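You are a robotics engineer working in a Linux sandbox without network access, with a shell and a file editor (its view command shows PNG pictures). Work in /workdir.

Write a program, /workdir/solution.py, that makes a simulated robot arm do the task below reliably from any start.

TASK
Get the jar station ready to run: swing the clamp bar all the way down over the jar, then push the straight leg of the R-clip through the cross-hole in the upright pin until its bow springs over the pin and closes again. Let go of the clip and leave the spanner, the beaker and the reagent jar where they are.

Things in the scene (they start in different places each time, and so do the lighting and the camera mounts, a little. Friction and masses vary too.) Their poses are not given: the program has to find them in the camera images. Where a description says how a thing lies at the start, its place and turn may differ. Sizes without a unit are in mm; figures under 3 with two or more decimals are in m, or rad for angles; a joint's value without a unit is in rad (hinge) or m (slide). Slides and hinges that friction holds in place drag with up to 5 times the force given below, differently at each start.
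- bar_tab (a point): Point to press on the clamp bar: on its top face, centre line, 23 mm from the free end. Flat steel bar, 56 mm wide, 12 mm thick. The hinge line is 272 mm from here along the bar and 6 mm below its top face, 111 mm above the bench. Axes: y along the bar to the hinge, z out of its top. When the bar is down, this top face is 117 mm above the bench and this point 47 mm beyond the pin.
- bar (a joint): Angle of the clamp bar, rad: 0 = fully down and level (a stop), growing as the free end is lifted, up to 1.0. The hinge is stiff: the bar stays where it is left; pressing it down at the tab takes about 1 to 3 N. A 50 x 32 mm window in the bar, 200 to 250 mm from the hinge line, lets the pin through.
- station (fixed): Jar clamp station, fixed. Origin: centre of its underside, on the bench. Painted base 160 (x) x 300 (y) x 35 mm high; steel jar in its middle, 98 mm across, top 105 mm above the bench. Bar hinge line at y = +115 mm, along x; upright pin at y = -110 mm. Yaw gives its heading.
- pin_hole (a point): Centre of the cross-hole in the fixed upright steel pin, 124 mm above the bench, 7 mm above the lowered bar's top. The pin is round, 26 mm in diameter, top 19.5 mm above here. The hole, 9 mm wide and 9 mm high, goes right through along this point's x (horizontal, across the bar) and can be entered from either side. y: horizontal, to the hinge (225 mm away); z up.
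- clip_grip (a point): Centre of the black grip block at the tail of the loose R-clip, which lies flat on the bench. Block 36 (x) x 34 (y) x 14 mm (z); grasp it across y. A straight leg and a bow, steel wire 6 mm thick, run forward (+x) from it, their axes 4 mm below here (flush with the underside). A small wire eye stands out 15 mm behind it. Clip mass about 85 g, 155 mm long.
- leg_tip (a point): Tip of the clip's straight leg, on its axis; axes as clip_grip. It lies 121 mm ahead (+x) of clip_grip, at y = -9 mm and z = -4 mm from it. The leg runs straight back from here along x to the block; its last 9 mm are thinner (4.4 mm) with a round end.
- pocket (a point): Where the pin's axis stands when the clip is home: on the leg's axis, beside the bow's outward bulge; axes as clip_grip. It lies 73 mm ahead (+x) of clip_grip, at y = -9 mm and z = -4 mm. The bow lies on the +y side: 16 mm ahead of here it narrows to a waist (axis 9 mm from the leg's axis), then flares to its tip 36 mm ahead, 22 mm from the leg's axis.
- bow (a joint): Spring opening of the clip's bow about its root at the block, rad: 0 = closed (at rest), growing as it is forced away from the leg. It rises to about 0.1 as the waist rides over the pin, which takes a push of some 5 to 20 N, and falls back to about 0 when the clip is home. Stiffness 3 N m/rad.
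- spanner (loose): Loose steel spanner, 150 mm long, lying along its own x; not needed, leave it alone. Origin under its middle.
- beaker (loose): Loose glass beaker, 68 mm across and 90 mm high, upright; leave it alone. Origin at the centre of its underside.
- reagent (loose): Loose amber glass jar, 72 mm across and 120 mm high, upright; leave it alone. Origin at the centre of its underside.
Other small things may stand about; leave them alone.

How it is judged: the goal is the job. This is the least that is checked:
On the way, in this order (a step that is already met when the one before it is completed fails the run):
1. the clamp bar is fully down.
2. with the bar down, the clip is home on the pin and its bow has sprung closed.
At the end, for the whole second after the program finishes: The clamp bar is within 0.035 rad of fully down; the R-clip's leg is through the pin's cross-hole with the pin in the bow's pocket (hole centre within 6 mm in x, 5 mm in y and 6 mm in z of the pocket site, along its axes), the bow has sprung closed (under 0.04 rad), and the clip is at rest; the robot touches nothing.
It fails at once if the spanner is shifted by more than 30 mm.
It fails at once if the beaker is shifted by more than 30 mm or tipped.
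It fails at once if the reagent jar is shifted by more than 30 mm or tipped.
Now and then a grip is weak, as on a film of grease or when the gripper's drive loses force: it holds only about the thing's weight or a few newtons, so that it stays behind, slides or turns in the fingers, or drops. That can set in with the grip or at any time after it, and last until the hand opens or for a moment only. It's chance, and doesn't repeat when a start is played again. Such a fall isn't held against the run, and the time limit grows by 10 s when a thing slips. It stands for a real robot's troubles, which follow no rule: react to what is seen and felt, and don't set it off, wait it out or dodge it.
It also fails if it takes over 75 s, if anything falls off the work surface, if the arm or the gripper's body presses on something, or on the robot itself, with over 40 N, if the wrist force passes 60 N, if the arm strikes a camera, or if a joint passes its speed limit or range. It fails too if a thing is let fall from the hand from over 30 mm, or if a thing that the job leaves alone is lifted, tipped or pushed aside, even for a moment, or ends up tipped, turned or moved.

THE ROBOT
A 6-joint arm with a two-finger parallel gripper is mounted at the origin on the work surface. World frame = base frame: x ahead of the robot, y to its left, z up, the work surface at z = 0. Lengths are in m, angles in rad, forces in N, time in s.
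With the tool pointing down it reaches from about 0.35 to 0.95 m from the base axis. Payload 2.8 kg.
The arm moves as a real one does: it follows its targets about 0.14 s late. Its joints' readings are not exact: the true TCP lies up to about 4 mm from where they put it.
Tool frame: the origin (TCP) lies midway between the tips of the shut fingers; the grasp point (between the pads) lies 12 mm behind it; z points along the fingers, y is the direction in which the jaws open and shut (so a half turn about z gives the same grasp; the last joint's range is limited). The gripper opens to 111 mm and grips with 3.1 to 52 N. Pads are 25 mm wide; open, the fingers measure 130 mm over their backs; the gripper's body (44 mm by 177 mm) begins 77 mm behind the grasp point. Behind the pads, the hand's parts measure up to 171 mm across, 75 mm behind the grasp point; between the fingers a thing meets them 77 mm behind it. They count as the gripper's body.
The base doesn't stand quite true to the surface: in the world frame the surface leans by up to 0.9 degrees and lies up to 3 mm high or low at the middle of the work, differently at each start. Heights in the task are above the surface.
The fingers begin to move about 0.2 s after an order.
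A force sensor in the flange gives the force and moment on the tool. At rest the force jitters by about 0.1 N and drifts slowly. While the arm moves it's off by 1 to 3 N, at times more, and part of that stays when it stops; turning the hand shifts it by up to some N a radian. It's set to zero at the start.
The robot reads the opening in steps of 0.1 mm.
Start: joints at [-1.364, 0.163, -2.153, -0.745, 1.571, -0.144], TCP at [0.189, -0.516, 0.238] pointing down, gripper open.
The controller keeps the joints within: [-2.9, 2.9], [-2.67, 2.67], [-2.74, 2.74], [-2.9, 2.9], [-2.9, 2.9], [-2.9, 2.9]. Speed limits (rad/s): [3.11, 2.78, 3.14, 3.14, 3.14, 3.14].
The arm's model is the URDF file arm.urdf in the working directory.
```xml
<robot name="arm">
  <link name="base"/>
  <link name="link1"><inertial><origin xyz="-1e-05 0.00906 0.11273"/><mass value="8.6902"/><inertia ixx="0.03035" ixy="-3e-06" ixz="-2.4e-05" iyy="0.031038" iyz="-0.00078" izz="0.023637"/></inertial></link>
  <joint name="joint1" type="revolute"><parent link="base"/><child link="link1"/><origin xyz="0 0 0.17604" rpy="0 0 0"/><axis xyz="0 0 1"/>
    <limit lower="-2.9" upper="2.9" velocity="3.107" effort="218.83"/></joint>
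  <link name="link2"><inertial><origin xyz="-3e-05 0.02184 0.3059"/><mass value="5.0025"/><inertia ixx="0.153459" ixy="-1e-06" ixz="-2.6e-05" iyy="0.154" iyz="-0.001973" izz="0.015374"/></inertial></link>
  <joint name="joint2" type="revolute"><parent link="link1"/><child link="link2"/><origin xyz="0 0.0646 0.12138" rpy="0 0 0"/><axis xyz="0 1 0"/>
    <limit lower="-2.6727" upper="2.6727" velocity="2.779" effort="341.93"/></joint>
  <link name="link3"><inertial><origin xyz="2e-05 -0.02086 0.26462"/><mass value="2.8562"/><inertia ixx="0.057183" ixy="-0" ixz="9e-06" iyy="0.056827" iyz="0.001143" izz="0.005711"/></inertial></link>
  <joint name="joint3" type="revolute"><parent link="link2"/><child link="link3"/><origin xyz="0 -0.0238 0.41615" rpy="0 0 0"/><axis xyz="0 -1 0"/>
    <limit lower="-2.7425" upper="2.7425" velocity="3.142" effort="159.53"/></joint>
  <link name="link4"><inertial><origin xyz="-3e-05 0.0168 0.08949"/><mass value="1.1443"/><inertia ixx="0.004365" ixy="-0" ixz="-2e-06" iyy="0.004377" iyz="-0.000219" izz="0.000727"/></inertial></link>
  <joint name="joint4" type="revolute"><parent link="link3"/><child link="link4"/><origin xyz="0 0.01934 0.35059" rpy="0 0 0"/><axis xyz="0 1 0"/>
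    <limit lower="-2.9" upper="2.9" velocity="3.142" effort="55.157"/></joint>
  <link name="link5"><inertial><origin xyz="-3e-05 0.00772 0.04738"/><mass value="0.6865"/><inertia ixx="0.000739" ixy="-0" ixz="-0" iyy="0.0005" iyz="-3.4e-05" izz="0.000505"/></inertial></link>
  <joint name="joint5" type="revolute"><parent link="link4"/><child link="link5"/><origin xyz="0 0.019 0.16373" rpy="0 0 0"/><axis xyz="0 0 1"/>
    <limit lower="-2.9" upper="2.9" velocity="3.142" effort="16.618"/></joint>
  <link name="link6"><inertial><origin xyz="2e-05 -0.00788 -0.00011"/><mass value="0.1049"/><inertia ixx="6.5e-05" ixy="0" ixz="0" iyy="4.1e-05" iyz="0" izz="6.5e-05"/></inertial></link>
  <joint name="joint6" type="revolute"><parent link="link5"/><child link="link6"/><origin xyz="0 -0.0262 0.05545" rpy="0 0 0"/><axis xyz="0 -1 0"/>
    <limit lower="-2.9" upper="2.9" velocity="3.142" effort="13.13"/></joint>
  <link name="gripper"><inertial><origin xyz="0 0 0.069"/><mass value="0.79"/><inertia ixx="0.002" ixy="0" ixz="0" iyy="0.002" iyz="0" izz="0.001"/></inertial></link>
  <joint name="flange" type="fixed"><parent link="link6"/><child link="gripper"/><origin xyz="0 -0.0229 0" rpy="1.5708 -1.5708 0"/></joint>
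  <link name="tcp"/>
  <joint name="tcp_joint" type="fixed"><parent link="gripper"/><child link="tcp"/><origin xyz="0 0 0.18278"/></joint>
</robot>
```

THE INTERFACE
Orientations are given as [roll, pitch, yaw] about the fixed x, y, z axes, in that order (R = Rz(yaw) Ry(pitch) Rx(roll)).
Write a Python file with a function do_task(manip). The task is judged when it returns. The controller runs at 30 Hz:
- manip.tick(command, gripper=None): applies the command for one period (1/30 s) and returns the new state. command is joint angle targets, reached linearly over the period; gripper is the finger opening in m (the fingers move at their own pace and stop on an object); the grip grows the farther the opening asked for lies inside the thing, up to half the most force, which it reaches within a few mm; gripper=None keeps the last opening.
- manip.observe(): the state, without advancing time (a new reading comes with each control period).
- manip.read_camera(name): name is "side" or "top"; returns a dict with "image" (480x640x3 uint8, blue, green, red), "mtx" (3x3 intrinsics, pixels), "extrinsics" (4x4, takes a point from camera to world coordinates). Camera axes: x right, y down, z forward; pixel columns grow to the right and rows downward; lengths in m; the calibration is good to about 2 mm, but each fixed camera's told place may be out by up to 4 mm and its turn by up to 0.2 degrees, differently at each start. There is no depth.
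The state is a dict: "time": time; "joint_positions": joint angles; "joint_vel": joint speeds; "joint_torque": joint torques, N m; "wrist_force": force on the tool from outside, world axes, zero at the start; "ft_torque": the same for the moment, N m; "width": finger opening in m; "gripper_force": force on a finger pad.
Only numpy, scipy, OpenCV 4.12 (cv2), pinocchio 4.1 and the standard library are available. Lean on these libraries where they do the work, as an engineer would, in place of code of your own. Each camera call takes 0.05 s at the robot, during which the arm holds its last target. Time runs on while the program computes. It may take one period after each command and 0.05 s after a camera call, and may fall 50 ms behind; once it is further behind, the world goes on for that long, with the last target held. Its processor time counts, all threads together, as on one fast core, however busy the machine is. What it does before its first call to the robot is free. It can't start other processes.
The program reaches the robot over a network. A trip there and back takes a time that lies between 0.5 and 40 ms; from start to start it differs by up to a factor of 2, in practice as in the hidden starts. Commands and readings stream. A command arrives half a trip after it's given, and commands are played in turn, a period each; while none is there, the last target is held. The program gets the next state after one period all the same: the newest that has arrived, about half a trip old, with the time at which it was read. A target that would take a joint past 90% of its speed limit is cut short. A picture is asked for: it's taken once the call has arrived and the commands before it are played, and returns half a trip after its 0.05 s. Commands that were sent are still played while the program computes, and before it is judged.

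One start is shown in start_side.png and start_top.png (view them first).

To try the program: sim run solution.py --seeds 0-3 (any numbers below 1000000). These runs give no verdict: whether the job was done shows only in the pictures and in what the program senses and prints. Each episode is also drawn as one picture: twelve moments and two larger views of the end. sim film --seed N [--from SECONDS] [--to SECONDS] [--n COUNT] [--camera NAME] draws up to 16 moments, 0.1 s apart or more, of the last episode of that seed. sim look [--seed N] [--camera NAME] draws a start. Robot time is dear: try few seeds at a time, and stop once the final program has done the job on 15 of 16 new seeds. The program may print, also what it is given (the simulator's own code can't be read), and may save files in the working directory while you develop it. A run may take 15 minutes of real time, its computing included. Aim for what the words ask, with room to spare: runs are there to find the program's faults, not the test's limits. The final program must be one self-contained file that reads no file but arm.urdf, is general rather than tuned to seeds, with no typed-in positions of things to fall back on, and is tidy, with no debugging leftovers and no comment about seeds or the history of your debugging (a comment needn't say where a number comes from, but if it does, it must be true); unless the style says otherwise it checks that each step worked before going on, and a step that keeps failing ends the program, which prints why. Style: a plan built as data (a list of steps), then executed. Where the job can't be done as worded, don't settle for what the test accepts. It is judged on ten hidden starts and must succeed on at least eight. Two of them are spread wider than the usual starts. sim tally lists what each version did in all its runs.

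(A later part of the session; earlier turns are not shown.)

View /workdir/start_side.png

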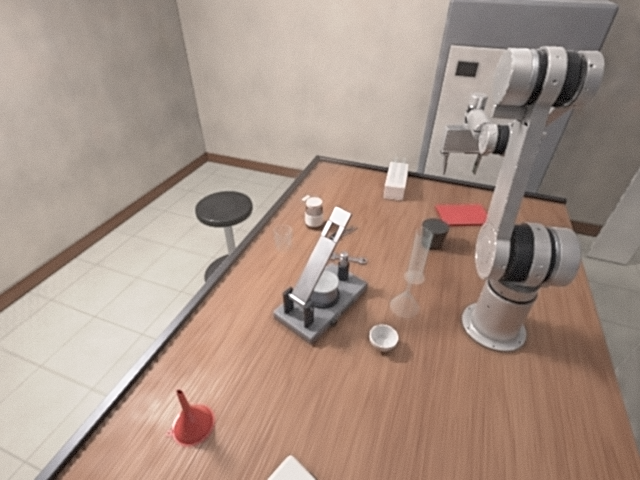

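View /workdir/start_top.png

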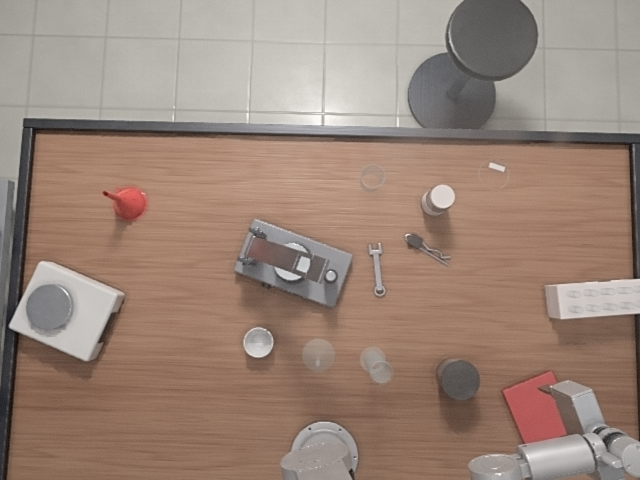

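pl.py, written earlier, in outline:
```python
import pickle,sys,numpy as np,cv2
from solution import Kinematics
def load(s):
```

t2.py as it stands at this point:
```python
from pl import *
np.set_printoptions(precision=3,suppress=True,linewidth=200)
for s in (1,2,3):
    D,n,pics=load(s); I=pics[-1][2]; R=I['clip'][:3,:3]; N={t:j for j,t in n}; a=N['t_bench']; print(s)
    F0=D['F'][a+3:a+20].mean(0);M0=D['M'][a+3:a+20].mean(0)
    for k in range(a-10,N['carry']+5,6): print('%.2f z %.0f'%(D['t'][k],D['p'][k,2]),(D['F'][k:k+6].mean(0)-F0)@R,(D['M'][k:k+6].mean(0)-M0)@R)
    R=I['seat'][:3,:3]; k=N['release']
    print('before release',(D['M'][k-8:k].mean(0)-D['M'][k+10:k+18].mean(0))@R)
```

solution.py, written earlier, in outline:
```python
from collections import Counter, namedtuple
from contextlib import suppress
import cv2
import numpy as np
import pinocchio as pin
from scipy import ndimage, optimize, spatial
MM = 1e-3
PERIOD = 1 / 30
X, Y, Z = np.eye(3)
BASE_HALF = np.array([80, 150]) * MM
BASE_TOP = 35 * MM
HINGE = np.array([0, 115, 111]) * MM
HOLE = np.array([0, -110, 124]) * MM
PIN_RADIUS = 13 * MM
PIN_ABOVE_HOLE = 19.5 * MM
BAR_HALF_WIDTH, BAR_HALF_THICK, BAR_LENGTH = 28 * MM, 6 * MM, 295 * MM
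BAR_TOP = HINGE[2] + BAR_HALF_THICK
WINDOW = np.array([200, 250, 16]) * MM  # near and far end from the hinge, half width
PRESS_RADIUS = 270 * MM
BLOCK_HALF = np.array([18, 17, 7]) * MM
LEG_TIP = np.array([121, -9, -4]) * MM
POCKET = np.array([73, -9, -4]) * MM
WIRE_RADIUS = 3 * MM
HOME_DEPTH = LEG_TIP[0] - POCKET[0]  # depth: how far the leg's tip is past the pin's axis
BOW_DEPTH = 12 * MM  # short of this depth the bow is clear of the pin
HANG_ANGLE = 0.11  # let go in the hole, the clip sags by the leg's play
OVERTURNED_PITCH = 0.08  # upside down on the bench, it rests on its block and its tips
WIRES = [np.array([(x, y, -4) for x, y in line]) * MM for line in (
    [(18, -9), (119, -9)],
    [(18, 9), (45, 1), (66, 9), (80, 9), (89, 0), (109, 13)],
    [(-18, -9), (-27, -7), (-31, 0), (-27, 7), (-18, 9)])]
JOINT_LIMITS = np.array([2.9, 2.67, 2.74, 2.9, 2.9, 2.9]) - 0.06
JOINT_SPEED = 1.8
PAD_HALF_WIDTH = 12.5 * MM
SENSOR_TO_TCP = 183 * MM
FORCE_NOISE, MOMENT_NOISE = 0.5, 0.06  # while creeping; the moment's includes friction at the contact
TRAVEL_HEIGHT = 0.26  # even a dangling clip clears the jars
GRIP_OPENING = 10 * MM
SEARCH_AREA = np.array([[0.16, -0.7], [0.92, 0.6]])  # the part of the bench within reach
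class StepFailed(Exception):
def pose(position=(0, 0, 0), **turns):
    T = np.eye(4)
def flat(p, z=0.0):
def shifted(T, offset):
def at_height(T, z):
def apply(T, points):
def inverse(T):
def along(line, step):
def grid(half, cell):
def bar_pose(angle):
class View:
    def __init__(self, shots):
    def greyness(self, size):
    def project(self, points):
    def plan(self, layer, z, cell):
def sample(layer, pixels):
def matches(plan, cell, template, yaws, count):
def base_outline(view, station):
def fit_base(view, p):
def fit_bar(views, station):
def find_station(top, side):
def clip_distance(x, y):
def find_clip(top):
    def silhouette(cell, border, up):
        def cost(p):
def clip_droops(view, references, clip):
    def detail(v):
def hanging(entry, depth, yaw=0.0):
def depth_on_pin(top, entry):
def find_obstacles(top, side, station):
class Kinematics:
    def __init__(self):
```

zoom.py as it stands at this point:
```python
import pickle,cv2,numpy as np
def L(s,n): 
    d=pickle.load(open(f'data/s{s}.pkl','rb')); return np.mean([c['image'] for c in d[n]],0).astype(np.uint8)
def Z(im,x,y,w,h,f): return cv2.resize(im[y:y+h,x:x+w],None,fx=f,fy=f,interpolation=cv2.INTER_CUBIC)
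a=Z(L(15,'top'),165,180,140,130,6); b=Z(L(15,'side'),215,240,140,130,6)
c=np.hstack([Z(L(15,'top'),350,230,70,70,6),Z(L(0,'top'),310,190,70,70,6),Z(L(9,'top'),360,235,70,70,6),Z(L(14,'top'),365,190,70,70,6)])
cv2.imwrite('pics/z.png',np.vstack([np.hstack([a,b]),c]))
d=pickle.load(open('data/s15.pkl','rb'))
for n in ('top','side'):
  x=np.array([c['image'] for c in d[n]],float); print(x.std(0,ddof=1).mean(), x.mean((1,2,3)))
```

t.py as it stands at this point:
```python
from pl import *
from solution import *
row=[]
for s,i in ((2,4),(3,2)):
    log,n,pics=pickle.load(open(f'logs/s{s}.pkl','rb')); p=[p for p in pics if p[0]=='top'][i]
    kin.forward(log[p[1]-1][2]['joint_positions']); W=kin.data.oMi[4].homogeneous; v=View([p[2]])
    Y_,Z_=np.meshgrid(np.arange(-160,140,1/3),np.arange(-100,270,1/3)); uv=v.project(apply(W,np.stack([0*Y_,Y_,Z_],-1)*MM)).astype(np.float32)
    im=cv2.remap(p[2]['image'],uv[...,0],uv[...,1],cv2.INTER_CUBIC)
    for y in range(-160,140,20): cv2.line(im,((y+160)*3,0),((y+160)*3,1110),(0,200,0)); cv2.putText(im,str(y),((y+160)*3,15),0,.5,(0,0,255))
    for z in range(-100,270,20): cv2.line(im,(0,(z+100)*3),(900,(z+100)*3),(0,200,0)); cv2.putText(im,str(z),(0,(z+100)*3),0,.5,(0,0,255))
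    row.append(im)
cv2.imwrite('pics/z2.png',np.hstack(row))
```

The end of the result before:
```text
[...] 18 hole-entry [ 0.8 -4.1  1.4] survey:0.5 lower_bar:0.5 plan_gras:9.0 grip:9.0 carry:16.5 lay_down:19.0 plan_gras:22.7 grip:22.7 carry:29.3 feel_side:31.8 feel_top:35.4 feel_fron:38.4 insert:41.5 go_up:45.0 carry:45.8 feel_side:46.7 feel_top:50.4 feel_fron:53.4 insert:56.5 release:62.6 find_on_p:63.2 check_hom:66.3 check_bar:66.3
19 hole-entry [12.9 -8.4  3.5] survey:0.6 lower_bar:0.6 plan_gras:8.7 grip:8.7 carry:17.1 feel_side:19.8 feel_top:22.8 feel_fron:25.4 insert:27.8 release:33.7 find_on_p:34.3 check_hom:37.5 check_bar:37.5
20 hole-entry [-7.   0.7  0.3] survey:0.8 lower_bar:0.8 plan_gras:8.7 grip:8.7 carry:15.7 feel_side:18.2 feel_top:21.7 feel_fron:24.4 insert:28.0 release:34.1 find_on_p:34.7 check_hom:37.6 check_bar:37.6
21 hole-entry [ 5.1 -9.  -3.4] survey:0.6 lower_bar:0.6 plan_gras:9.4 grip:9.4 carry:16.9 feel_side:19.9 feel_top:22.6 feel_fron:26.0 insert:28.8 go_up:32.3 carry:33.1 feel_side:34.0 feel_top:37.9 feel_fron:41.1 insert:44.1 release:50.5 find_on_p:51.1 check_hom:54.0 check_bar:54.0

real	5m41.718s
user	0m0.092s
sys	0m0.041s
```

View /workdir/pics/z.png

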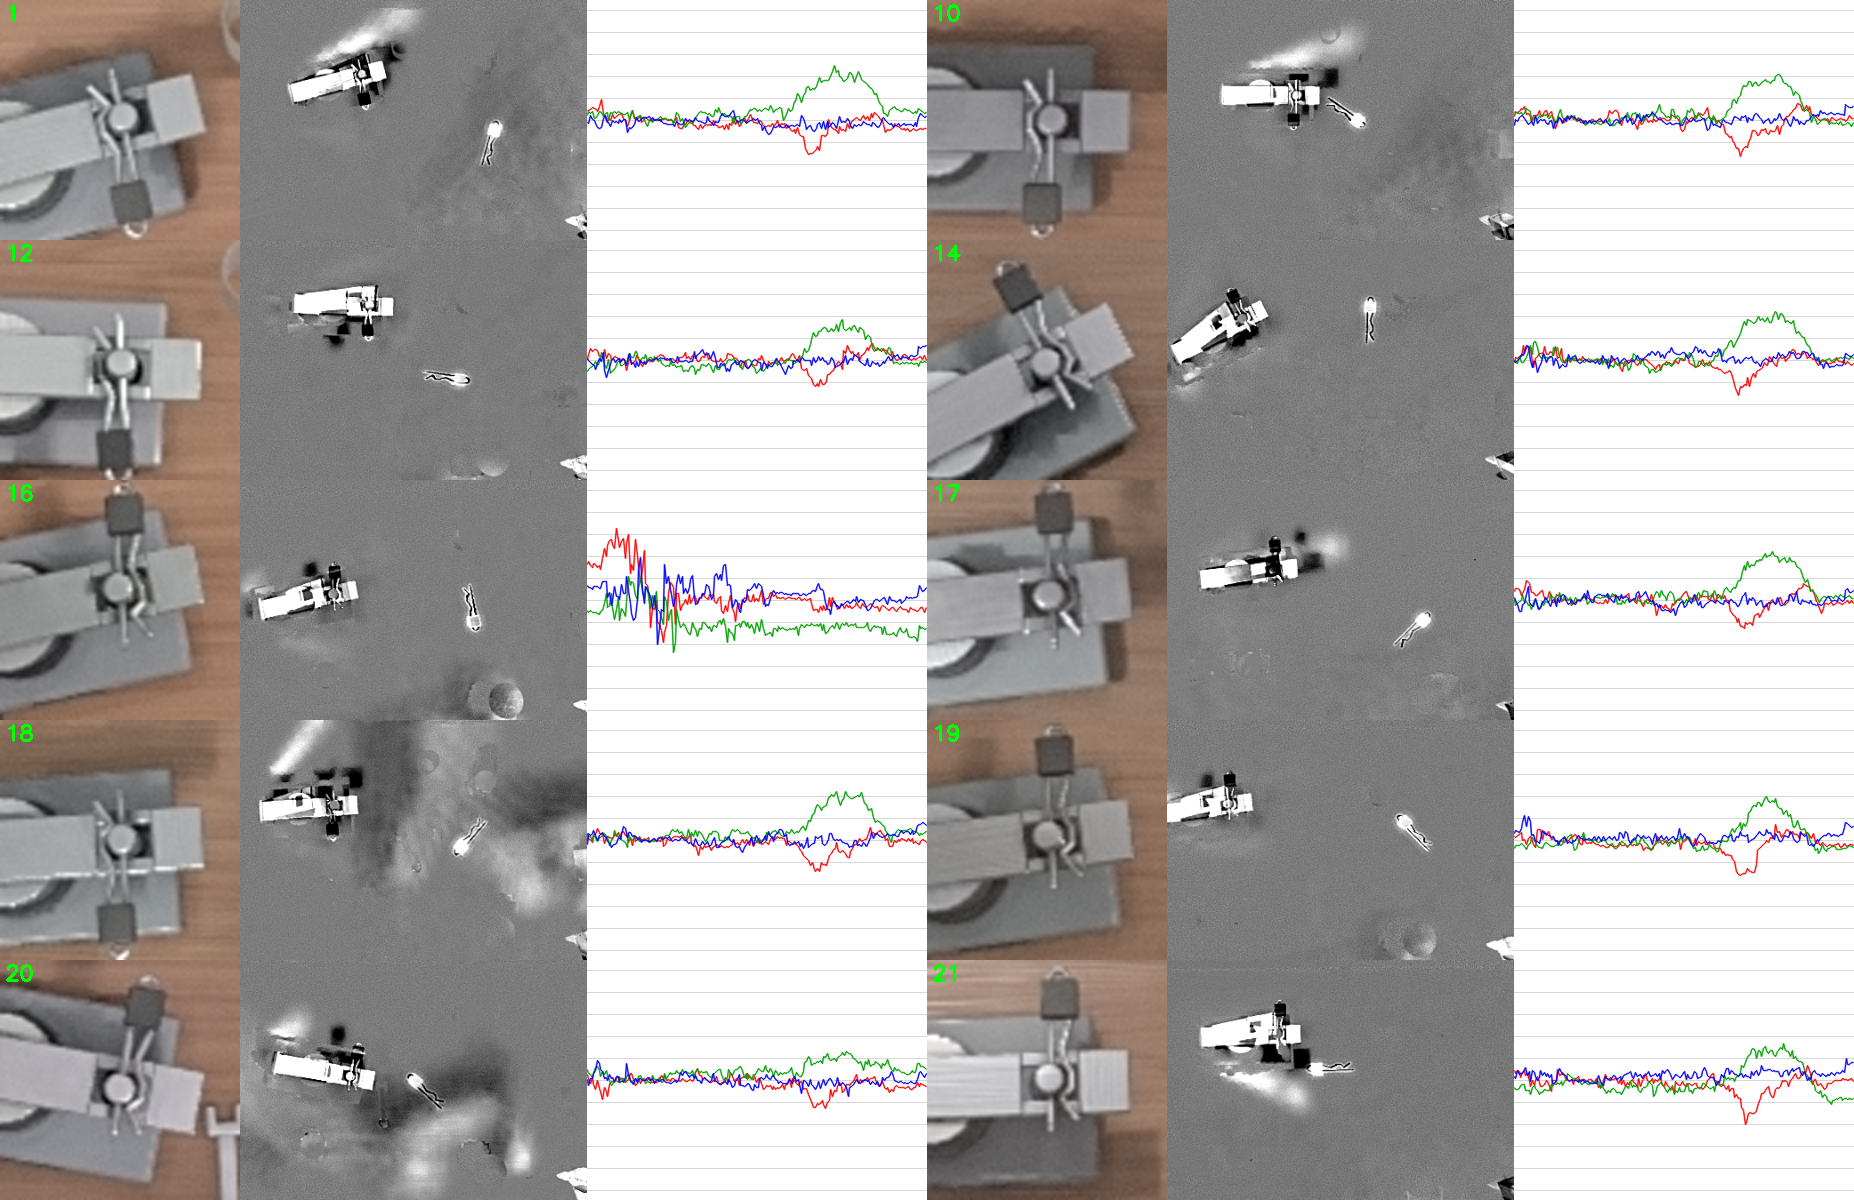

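```bash
cd /workdir; cat > t2.py <<'E'
from pl import *
from solution import *
W,H=320,230; rows=[]
for s in (1,14,16,18,21,20):
    D,n,pics=load(s); I=pics[-1][2]; R=I['hole'][:3,:3]; row=[]
    print(s,[(t[:10],round(D['w'][min(j,len(D['w'])-1)],2)) for j,t in n if t[:4] in('feel','inse','go_u','rele')])
    for k,(j,t) in enumerate(n):
        if t in('feel_side','feel_top','insert'):
            a,b=j,n[k+1][0]; P=(D['p'][a:b+8]-I['hole'][:3,3]*1e3)@R; F=(D['F'][a:b+8]-np.median(D['F'][a:b],0))@R; M=(D['M'][a:b+8]-np.median(D['M'][a:b],0))@R
            im=np.full((H,W,3),255,np.uint8)
            if t=='feel_side': m=P[:,2]<np.median(P[-30:,2])+4; x=-(P[m,1]-25); ys=[M[m,0]/.183,F[m,2]]; lo,hi=-10,10
            if t=='feel_top': m=np.arange(len(P))>len(P)-70; x=-(P[m,2]-21); ys=[F[m,2]*3,M[m,1]*30]; lo,hi=-10,10
            if t=='insert': m=np.arange(len(P))>30; x=P[m,0]+121; ys=[M[m,0]/.183*2,M[m,1]/.183*2,F[m,2]*2]; lo,hi=-30,50
            for g in np.arange(lo,hi,2 if hi==10 else 10): cv2.line(im,(int((g-lo)/(hi-lo)*W),0),(int((g-lo)/(hi-lo)*W),H),(220,)*3)
            for g in range(-10,11,5): cv2.line(im,(0,115-g*10),(W,115-g*10),(220,)*3)
            for y,c in zip(ys,((0,0,255),(0,160,0),(255,0,0))): cv2.polylines(im,[np.c_[(x-lo)/(hi-lo)*W,115-y*10].astype(np.int32)],False,c,1,16)
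            cv2.putText(im,f'{s} {t}',(3,15),0,.5,0); row.append(im)
    rows.append(np.hstack((row+[row[0]*0]*6)[:6]))
cv2.imwrite('pics/z.png',np.vstack(rows))
E
python3 t2.py
```

View /workdir/pics/z.png

```text
1 [('feel_side', np.float64(34.34)), ('feel_top', np.float64(34.34)), ('feel_front', np.float64(33.81)), ('insert', np.float64(33.81)), ('go_up', np.float64(33.81)), ('feel_side', np.float64(33.81)), ('feel_top', np.float64(33.81)), ('feel_front', np.float64(33.81)), ('insert', np.float64(33.81)), ('release', np.float64(33.81))]
14 [('feel_side', np.float64(34.03)), ('feel_top', np.float64(34.03)), ('feel_front', np.float64(33.71)), ('insert', np.float64(33.71)), ('go_up', np.float64(33.71)), ('feel_side', np.float64(33.71)), ('feel_top', np.float64(33.71)), ('feel_front', np.float64(33.71)), ('insert', np.float64(33.71)), ('release', np.float64(33.71))]
16 [('feel_side', np.float64(34.13)), ('feel_top', np.float64(34.13)), ('feel_front', np.float64(33.81)), ('insert', np.float64(33.81)), ('go_up', np.float64(33.81)), ('feel_side', np.float64(33.81)), ('feel_top', np.float64(33.81)), ('feel_front', np.float64(33.81)), ('insert', np.float64(33.81)), ('release', np.float64(33.81)), ('release', np.float64(33.81))]
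18 [('feel_side', np.float64(34.03)), ('feel_top', np.float64(33.92)), ('feel_front', np.float64(33.81)), ('insert', np.float64(33.81)), ('go_up', np.float64(33.81)), ('feel_side', np.float64(33.81)), ('feel_top', np.float64(33.81)), ('feel_front', np.float64(33.81)), ('insert', np.float64(33.81)), ('release', np.float64(33.81))]
21 [('feel_side', np.float64(34.03)), ('feel_top', np.float64(33.92)), ('feel_front', np.float64(33.71)), ('insert', np.float64(33.71)), ('go_up', np.float64(33.71)), ('feel_side', np.float64(33.71)), ('feel_top', np.float64(33.71)), ('feel_front', np.float64(33.71)), ('insert', np.float64(33.71)), ('release', np.float64(33.71))]
20 [('feel_side', np.float64(33.92)), ('feel_top', np.float64(33.81)), ('feel_front', np.float64(33.81)), ('insert', np.float64(33.81)), ('release', np.float64(33.81))]
```

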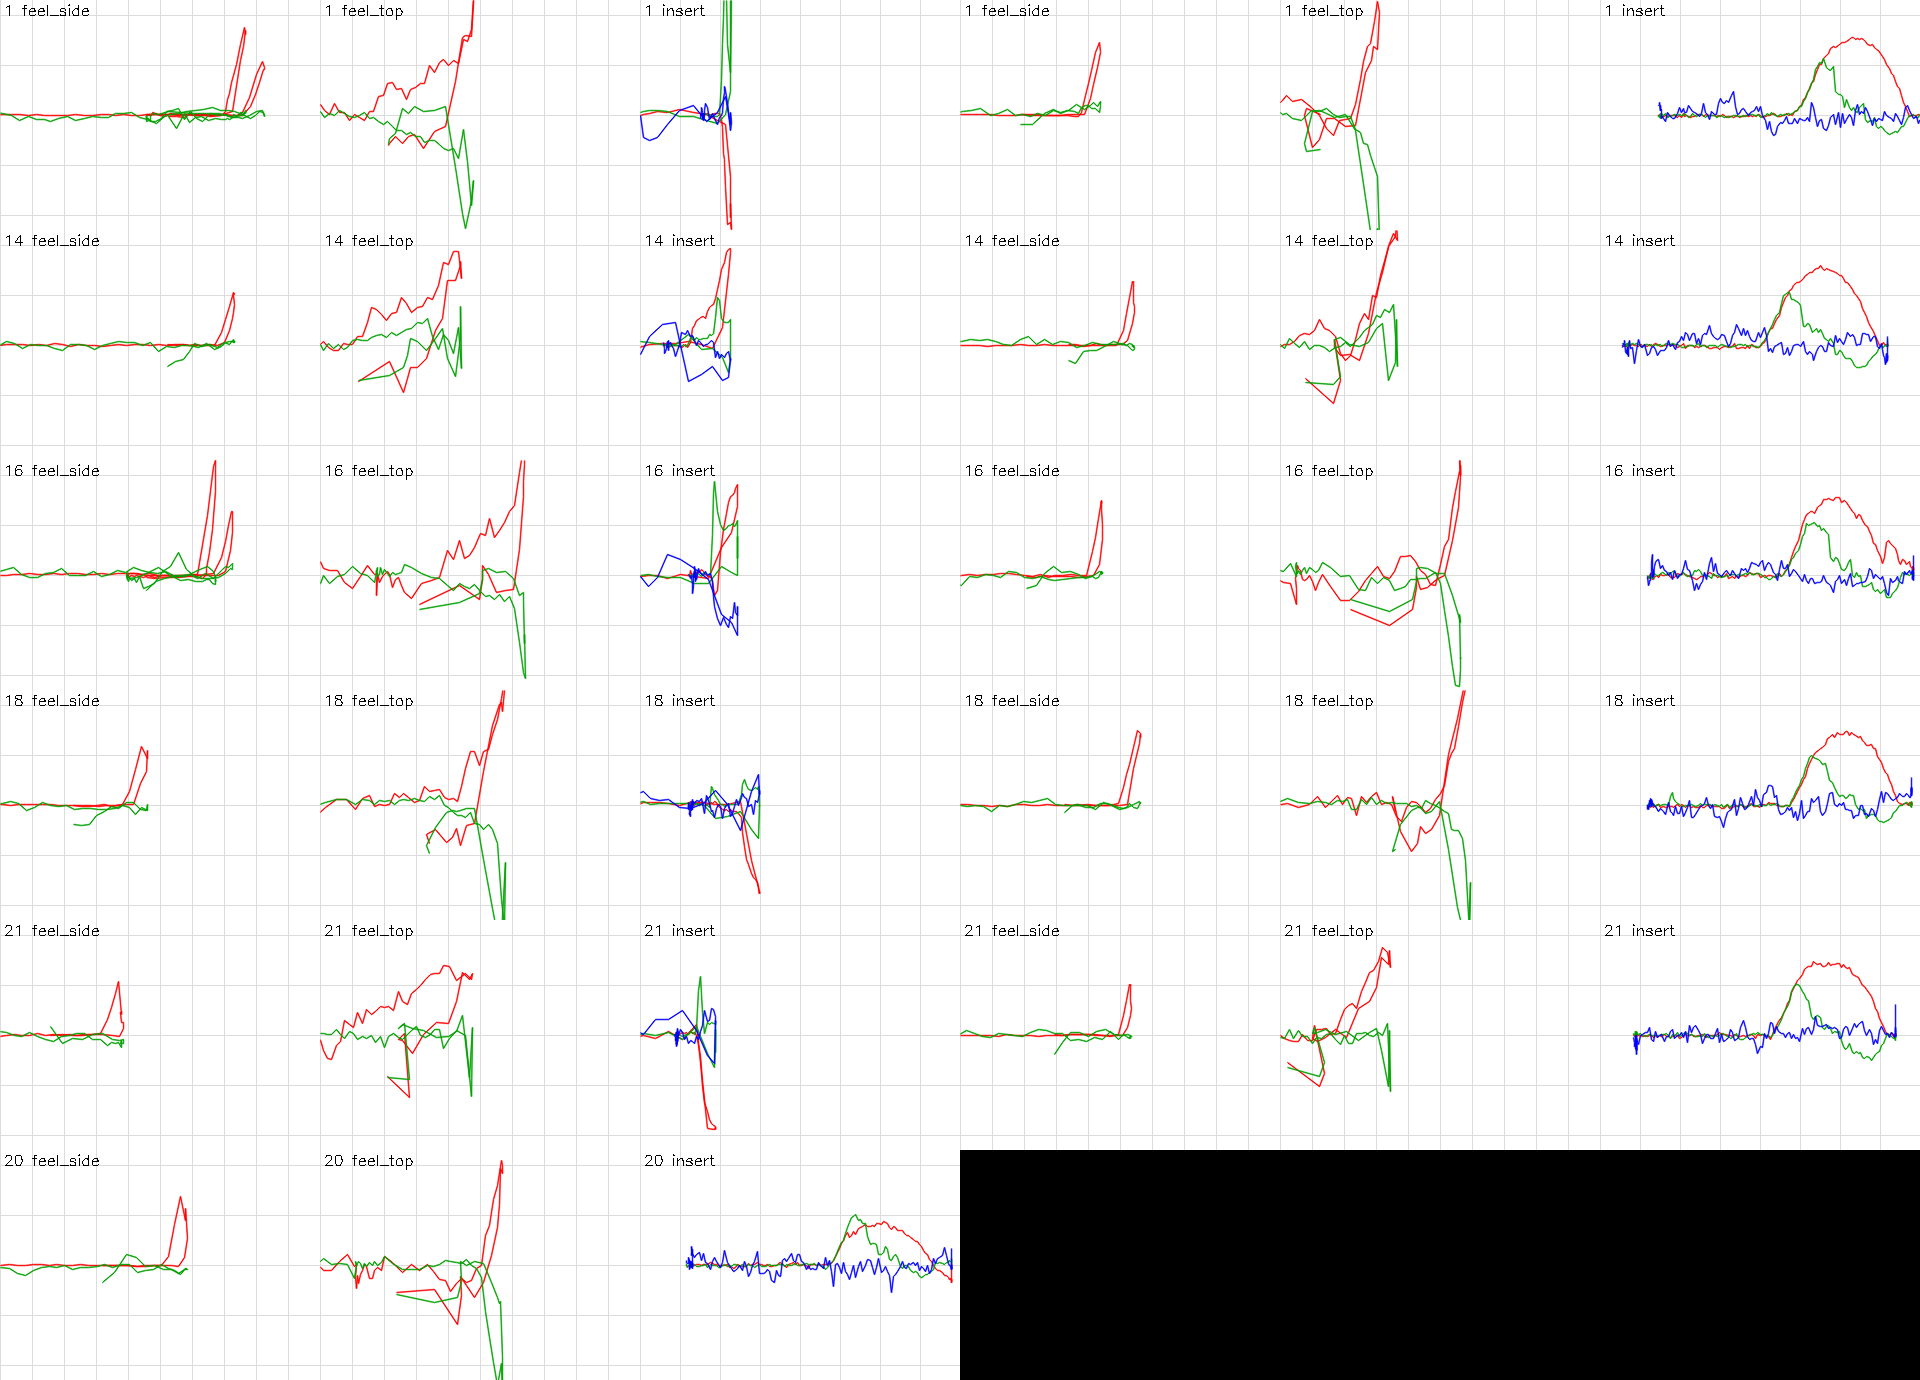

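```bash
cd /workdir; cat > t.py <<'E'
from pl import *
from solution import *
row=[]
for s,i in ((16,-4),(16,-2),(20,-2),(12,-2),(19,-2),(10,-2),(21,-2),(0,-2)):
    log,n,pics=pickle.load(open(f'logs/s{s}.pkl','rb')); I=pics[-1][2]; T=[p[2] for p in pics if p[0]=='top']; v=View(T[i:][:2]); e=I['entry']
    X_,Y_=np.meshgrid(np.arange(-125,70,.42),np.arange(-70,70,.42)); uv=v.project(apply(e,np.stack([X_,Y_,0*X_],-1)*MM)).astype(np.float32)
    im=cv2.remap(T[i]['image'],uv[...,0],uv[...,1],cv2.INTER_CUBIC); d=depth_on_pin(v,e)
    P=lambda x,y:(int((x+125)/.42),int((y+70)/.42))
    cv2.circle(im,P(0,0),31,(0,255,0)); cv2.rectangle(im,P(-91,-8),P(-55,26),(0,255,0)); cv2.circle(im,P(48,0),3,(0,255,0)); cv2.putText(im,f'{s} d={d/MM:.0f}',(5,20),0,.6,(0,0,255)); row.append(im)
cv2.imwrite('pics/z2.png',np.vstack([np.hstack(row[:4]),np.hstack(row[4:])]))
E
python3 t.py; python3 pl.py 18 14 20
```

View /workdir/pics/z2.png

View /workdir/pics/z.png

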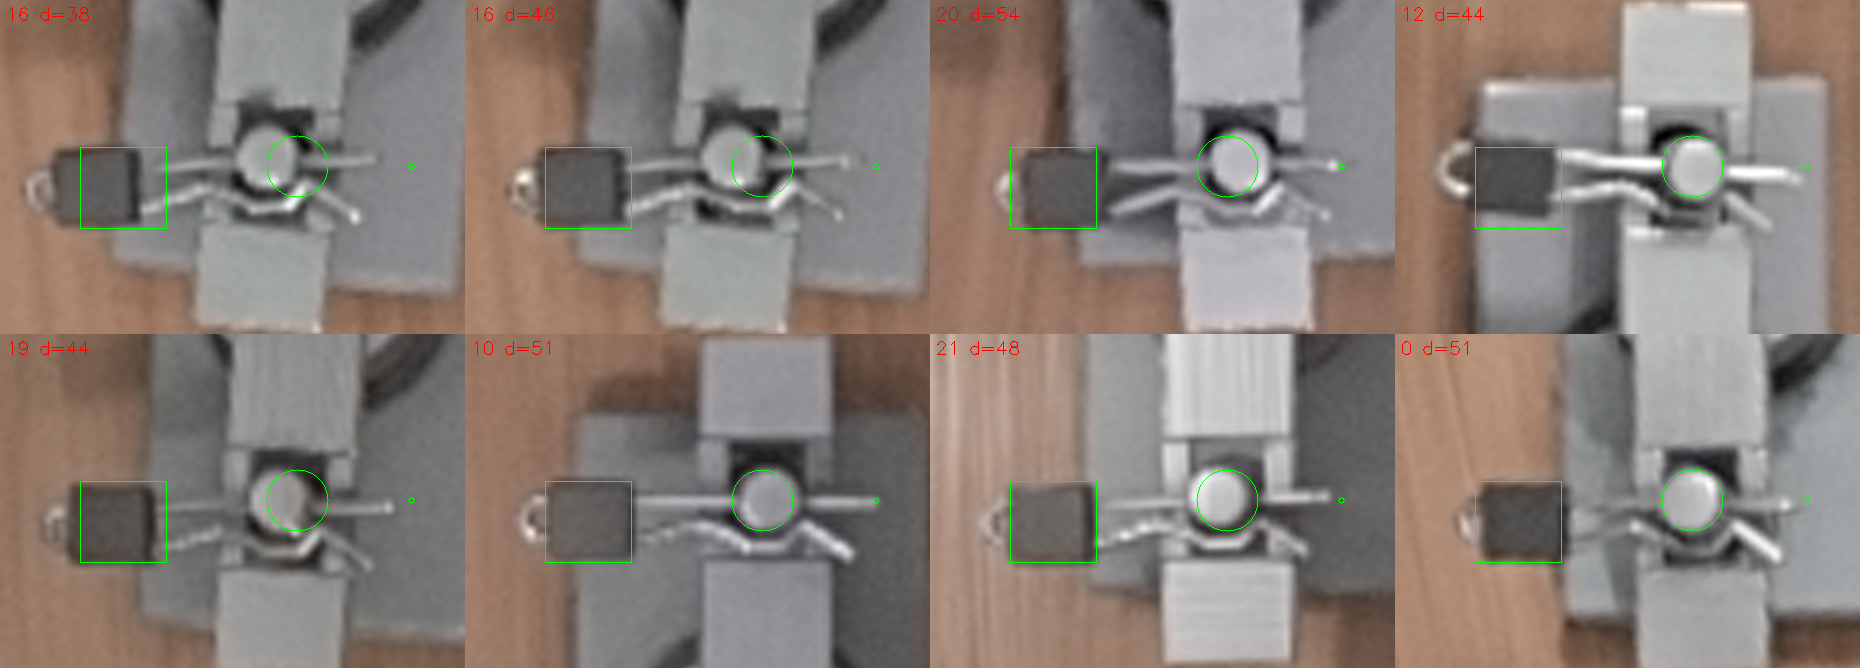

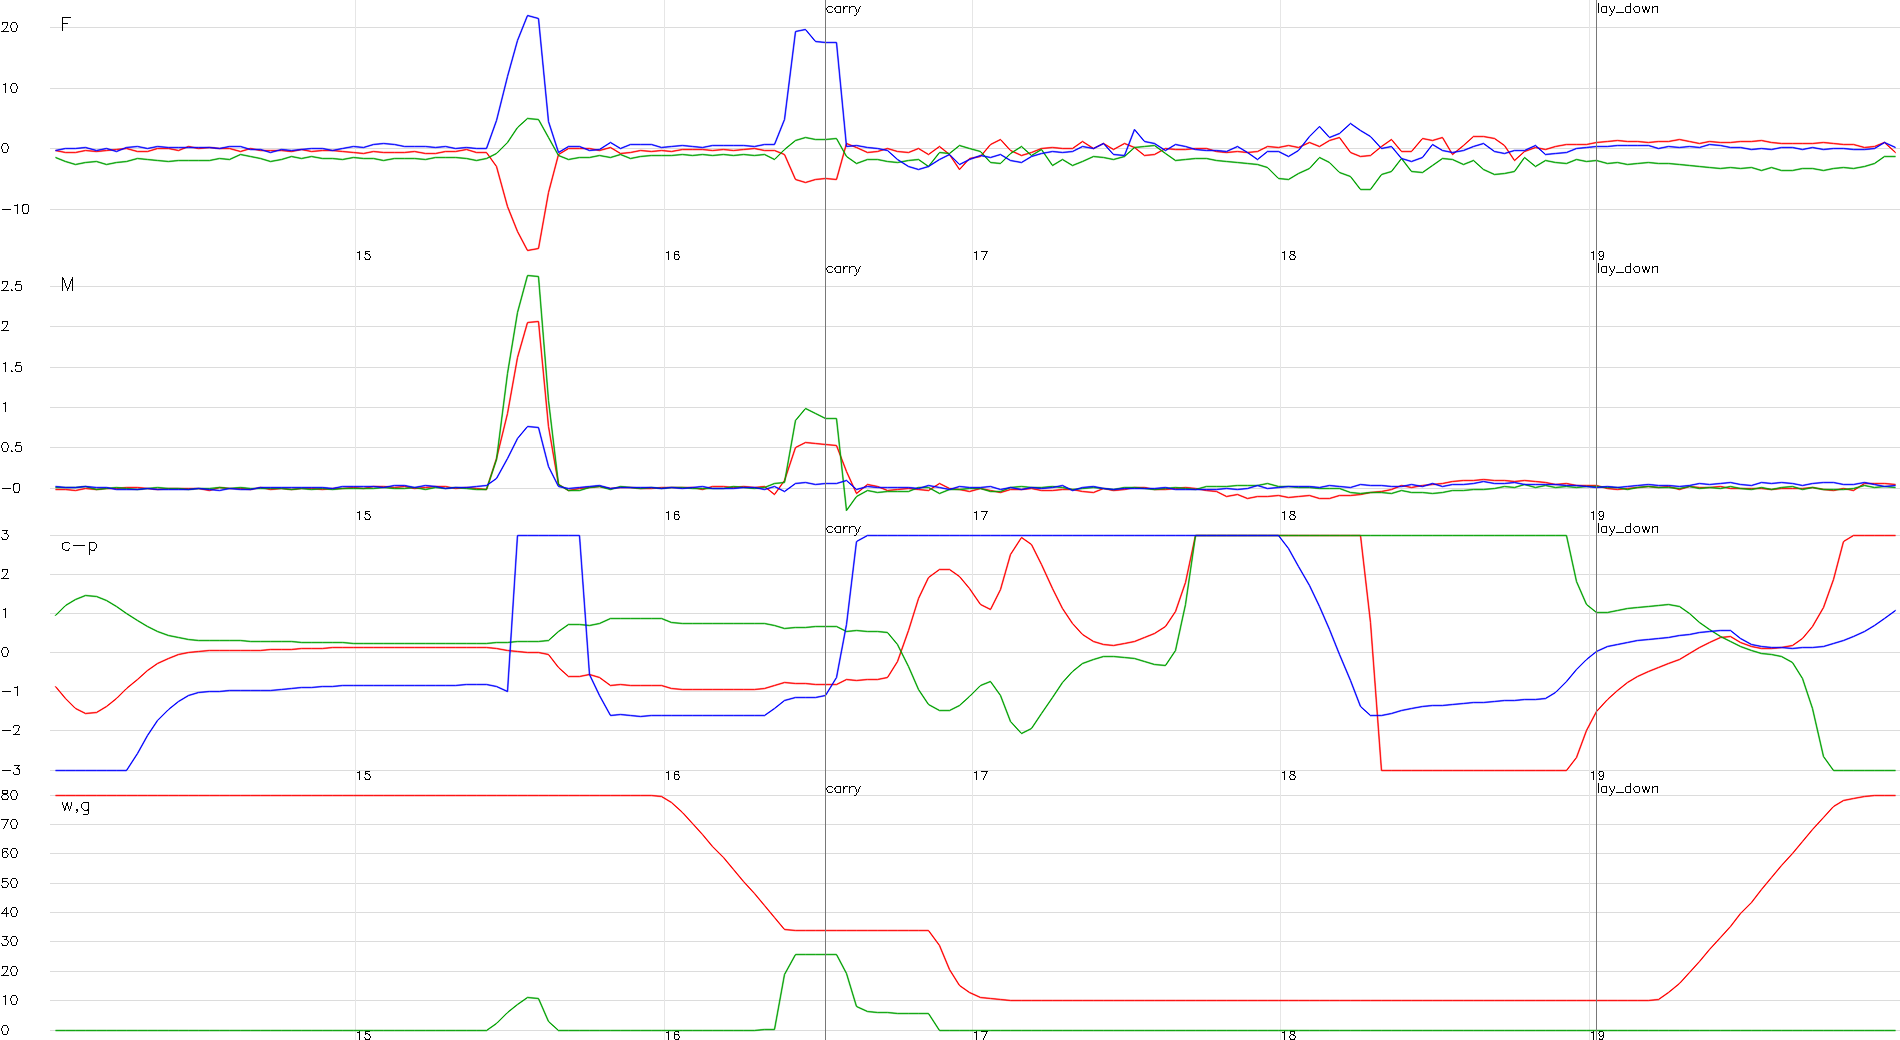

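```bash
cd /workdir; cat > t.py <<'E'
from pl import *
from solution import *
row=[]
for s in (16,19,20,12,0,1,21,14):
    log,n,pics=pickle.load(open(f'logs/s{s}.pkl','rb')); I=pics[-1][2]; T=[p[2] for p in pics if p[0]=='top']; v=View(T[:2]); e=I['station']
    Y_,X_=np.meshgrid(np.arange(-190,190,.8),np.arange(-130,130,.8)); uv=v.project(apply(e,np.stack([X_,Y_,0*X_+35],-1)*MM)).astype(np.float32)
    ims=[cv2.remap(x,uv[...,0],uv[...,1],cv2.INTER_CUBIC) for x in (T[0]['image'],cv2.cvtColor(np.clip(v.red*3+30,0,255).astype(np.uint8),8))]
    for im in ims: cv2.rectangle(im,(50,62),(425,262),(0,255,0)); cv2.putText(im,str(s),(5,20),0,.6,(0,0,255))
    row.append(np.vstack(ims))
cv2.imwrite('pics/z2.png',np.vstack([np.hstack(row[:4]),np.hstack(row[4:])]))
import glob
for s in (0,1,5,6,8,10,12,14,16,17,18,19,20,21):
    D,n,_=load(s); j=[j for j,t in n if t=='carry'][0]; print(s,(D['F'][j-6:j+2,2].max()-D['F'][j-15,2]).round(1),D['w'][j].round(2),end=' | ')
E
python3 t.py
```

View /workdir/pics/z2.png

```text
0 0.1 33.92 | 1 0.5 34.34 | 5 0.6 33.92 | 6 0.6 33.81 | 8 9.2 33.81 | 10 0.3 33.6 | 12 17.3 33.81 | 14 1.7 34.03 | 16 19.5 34.13 | 17 1.8 33.81 | 18 19.3 34.03 | 19 0.8 33.81 | 20 6.9 33.92 | 21 0.2 34.03 |
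```

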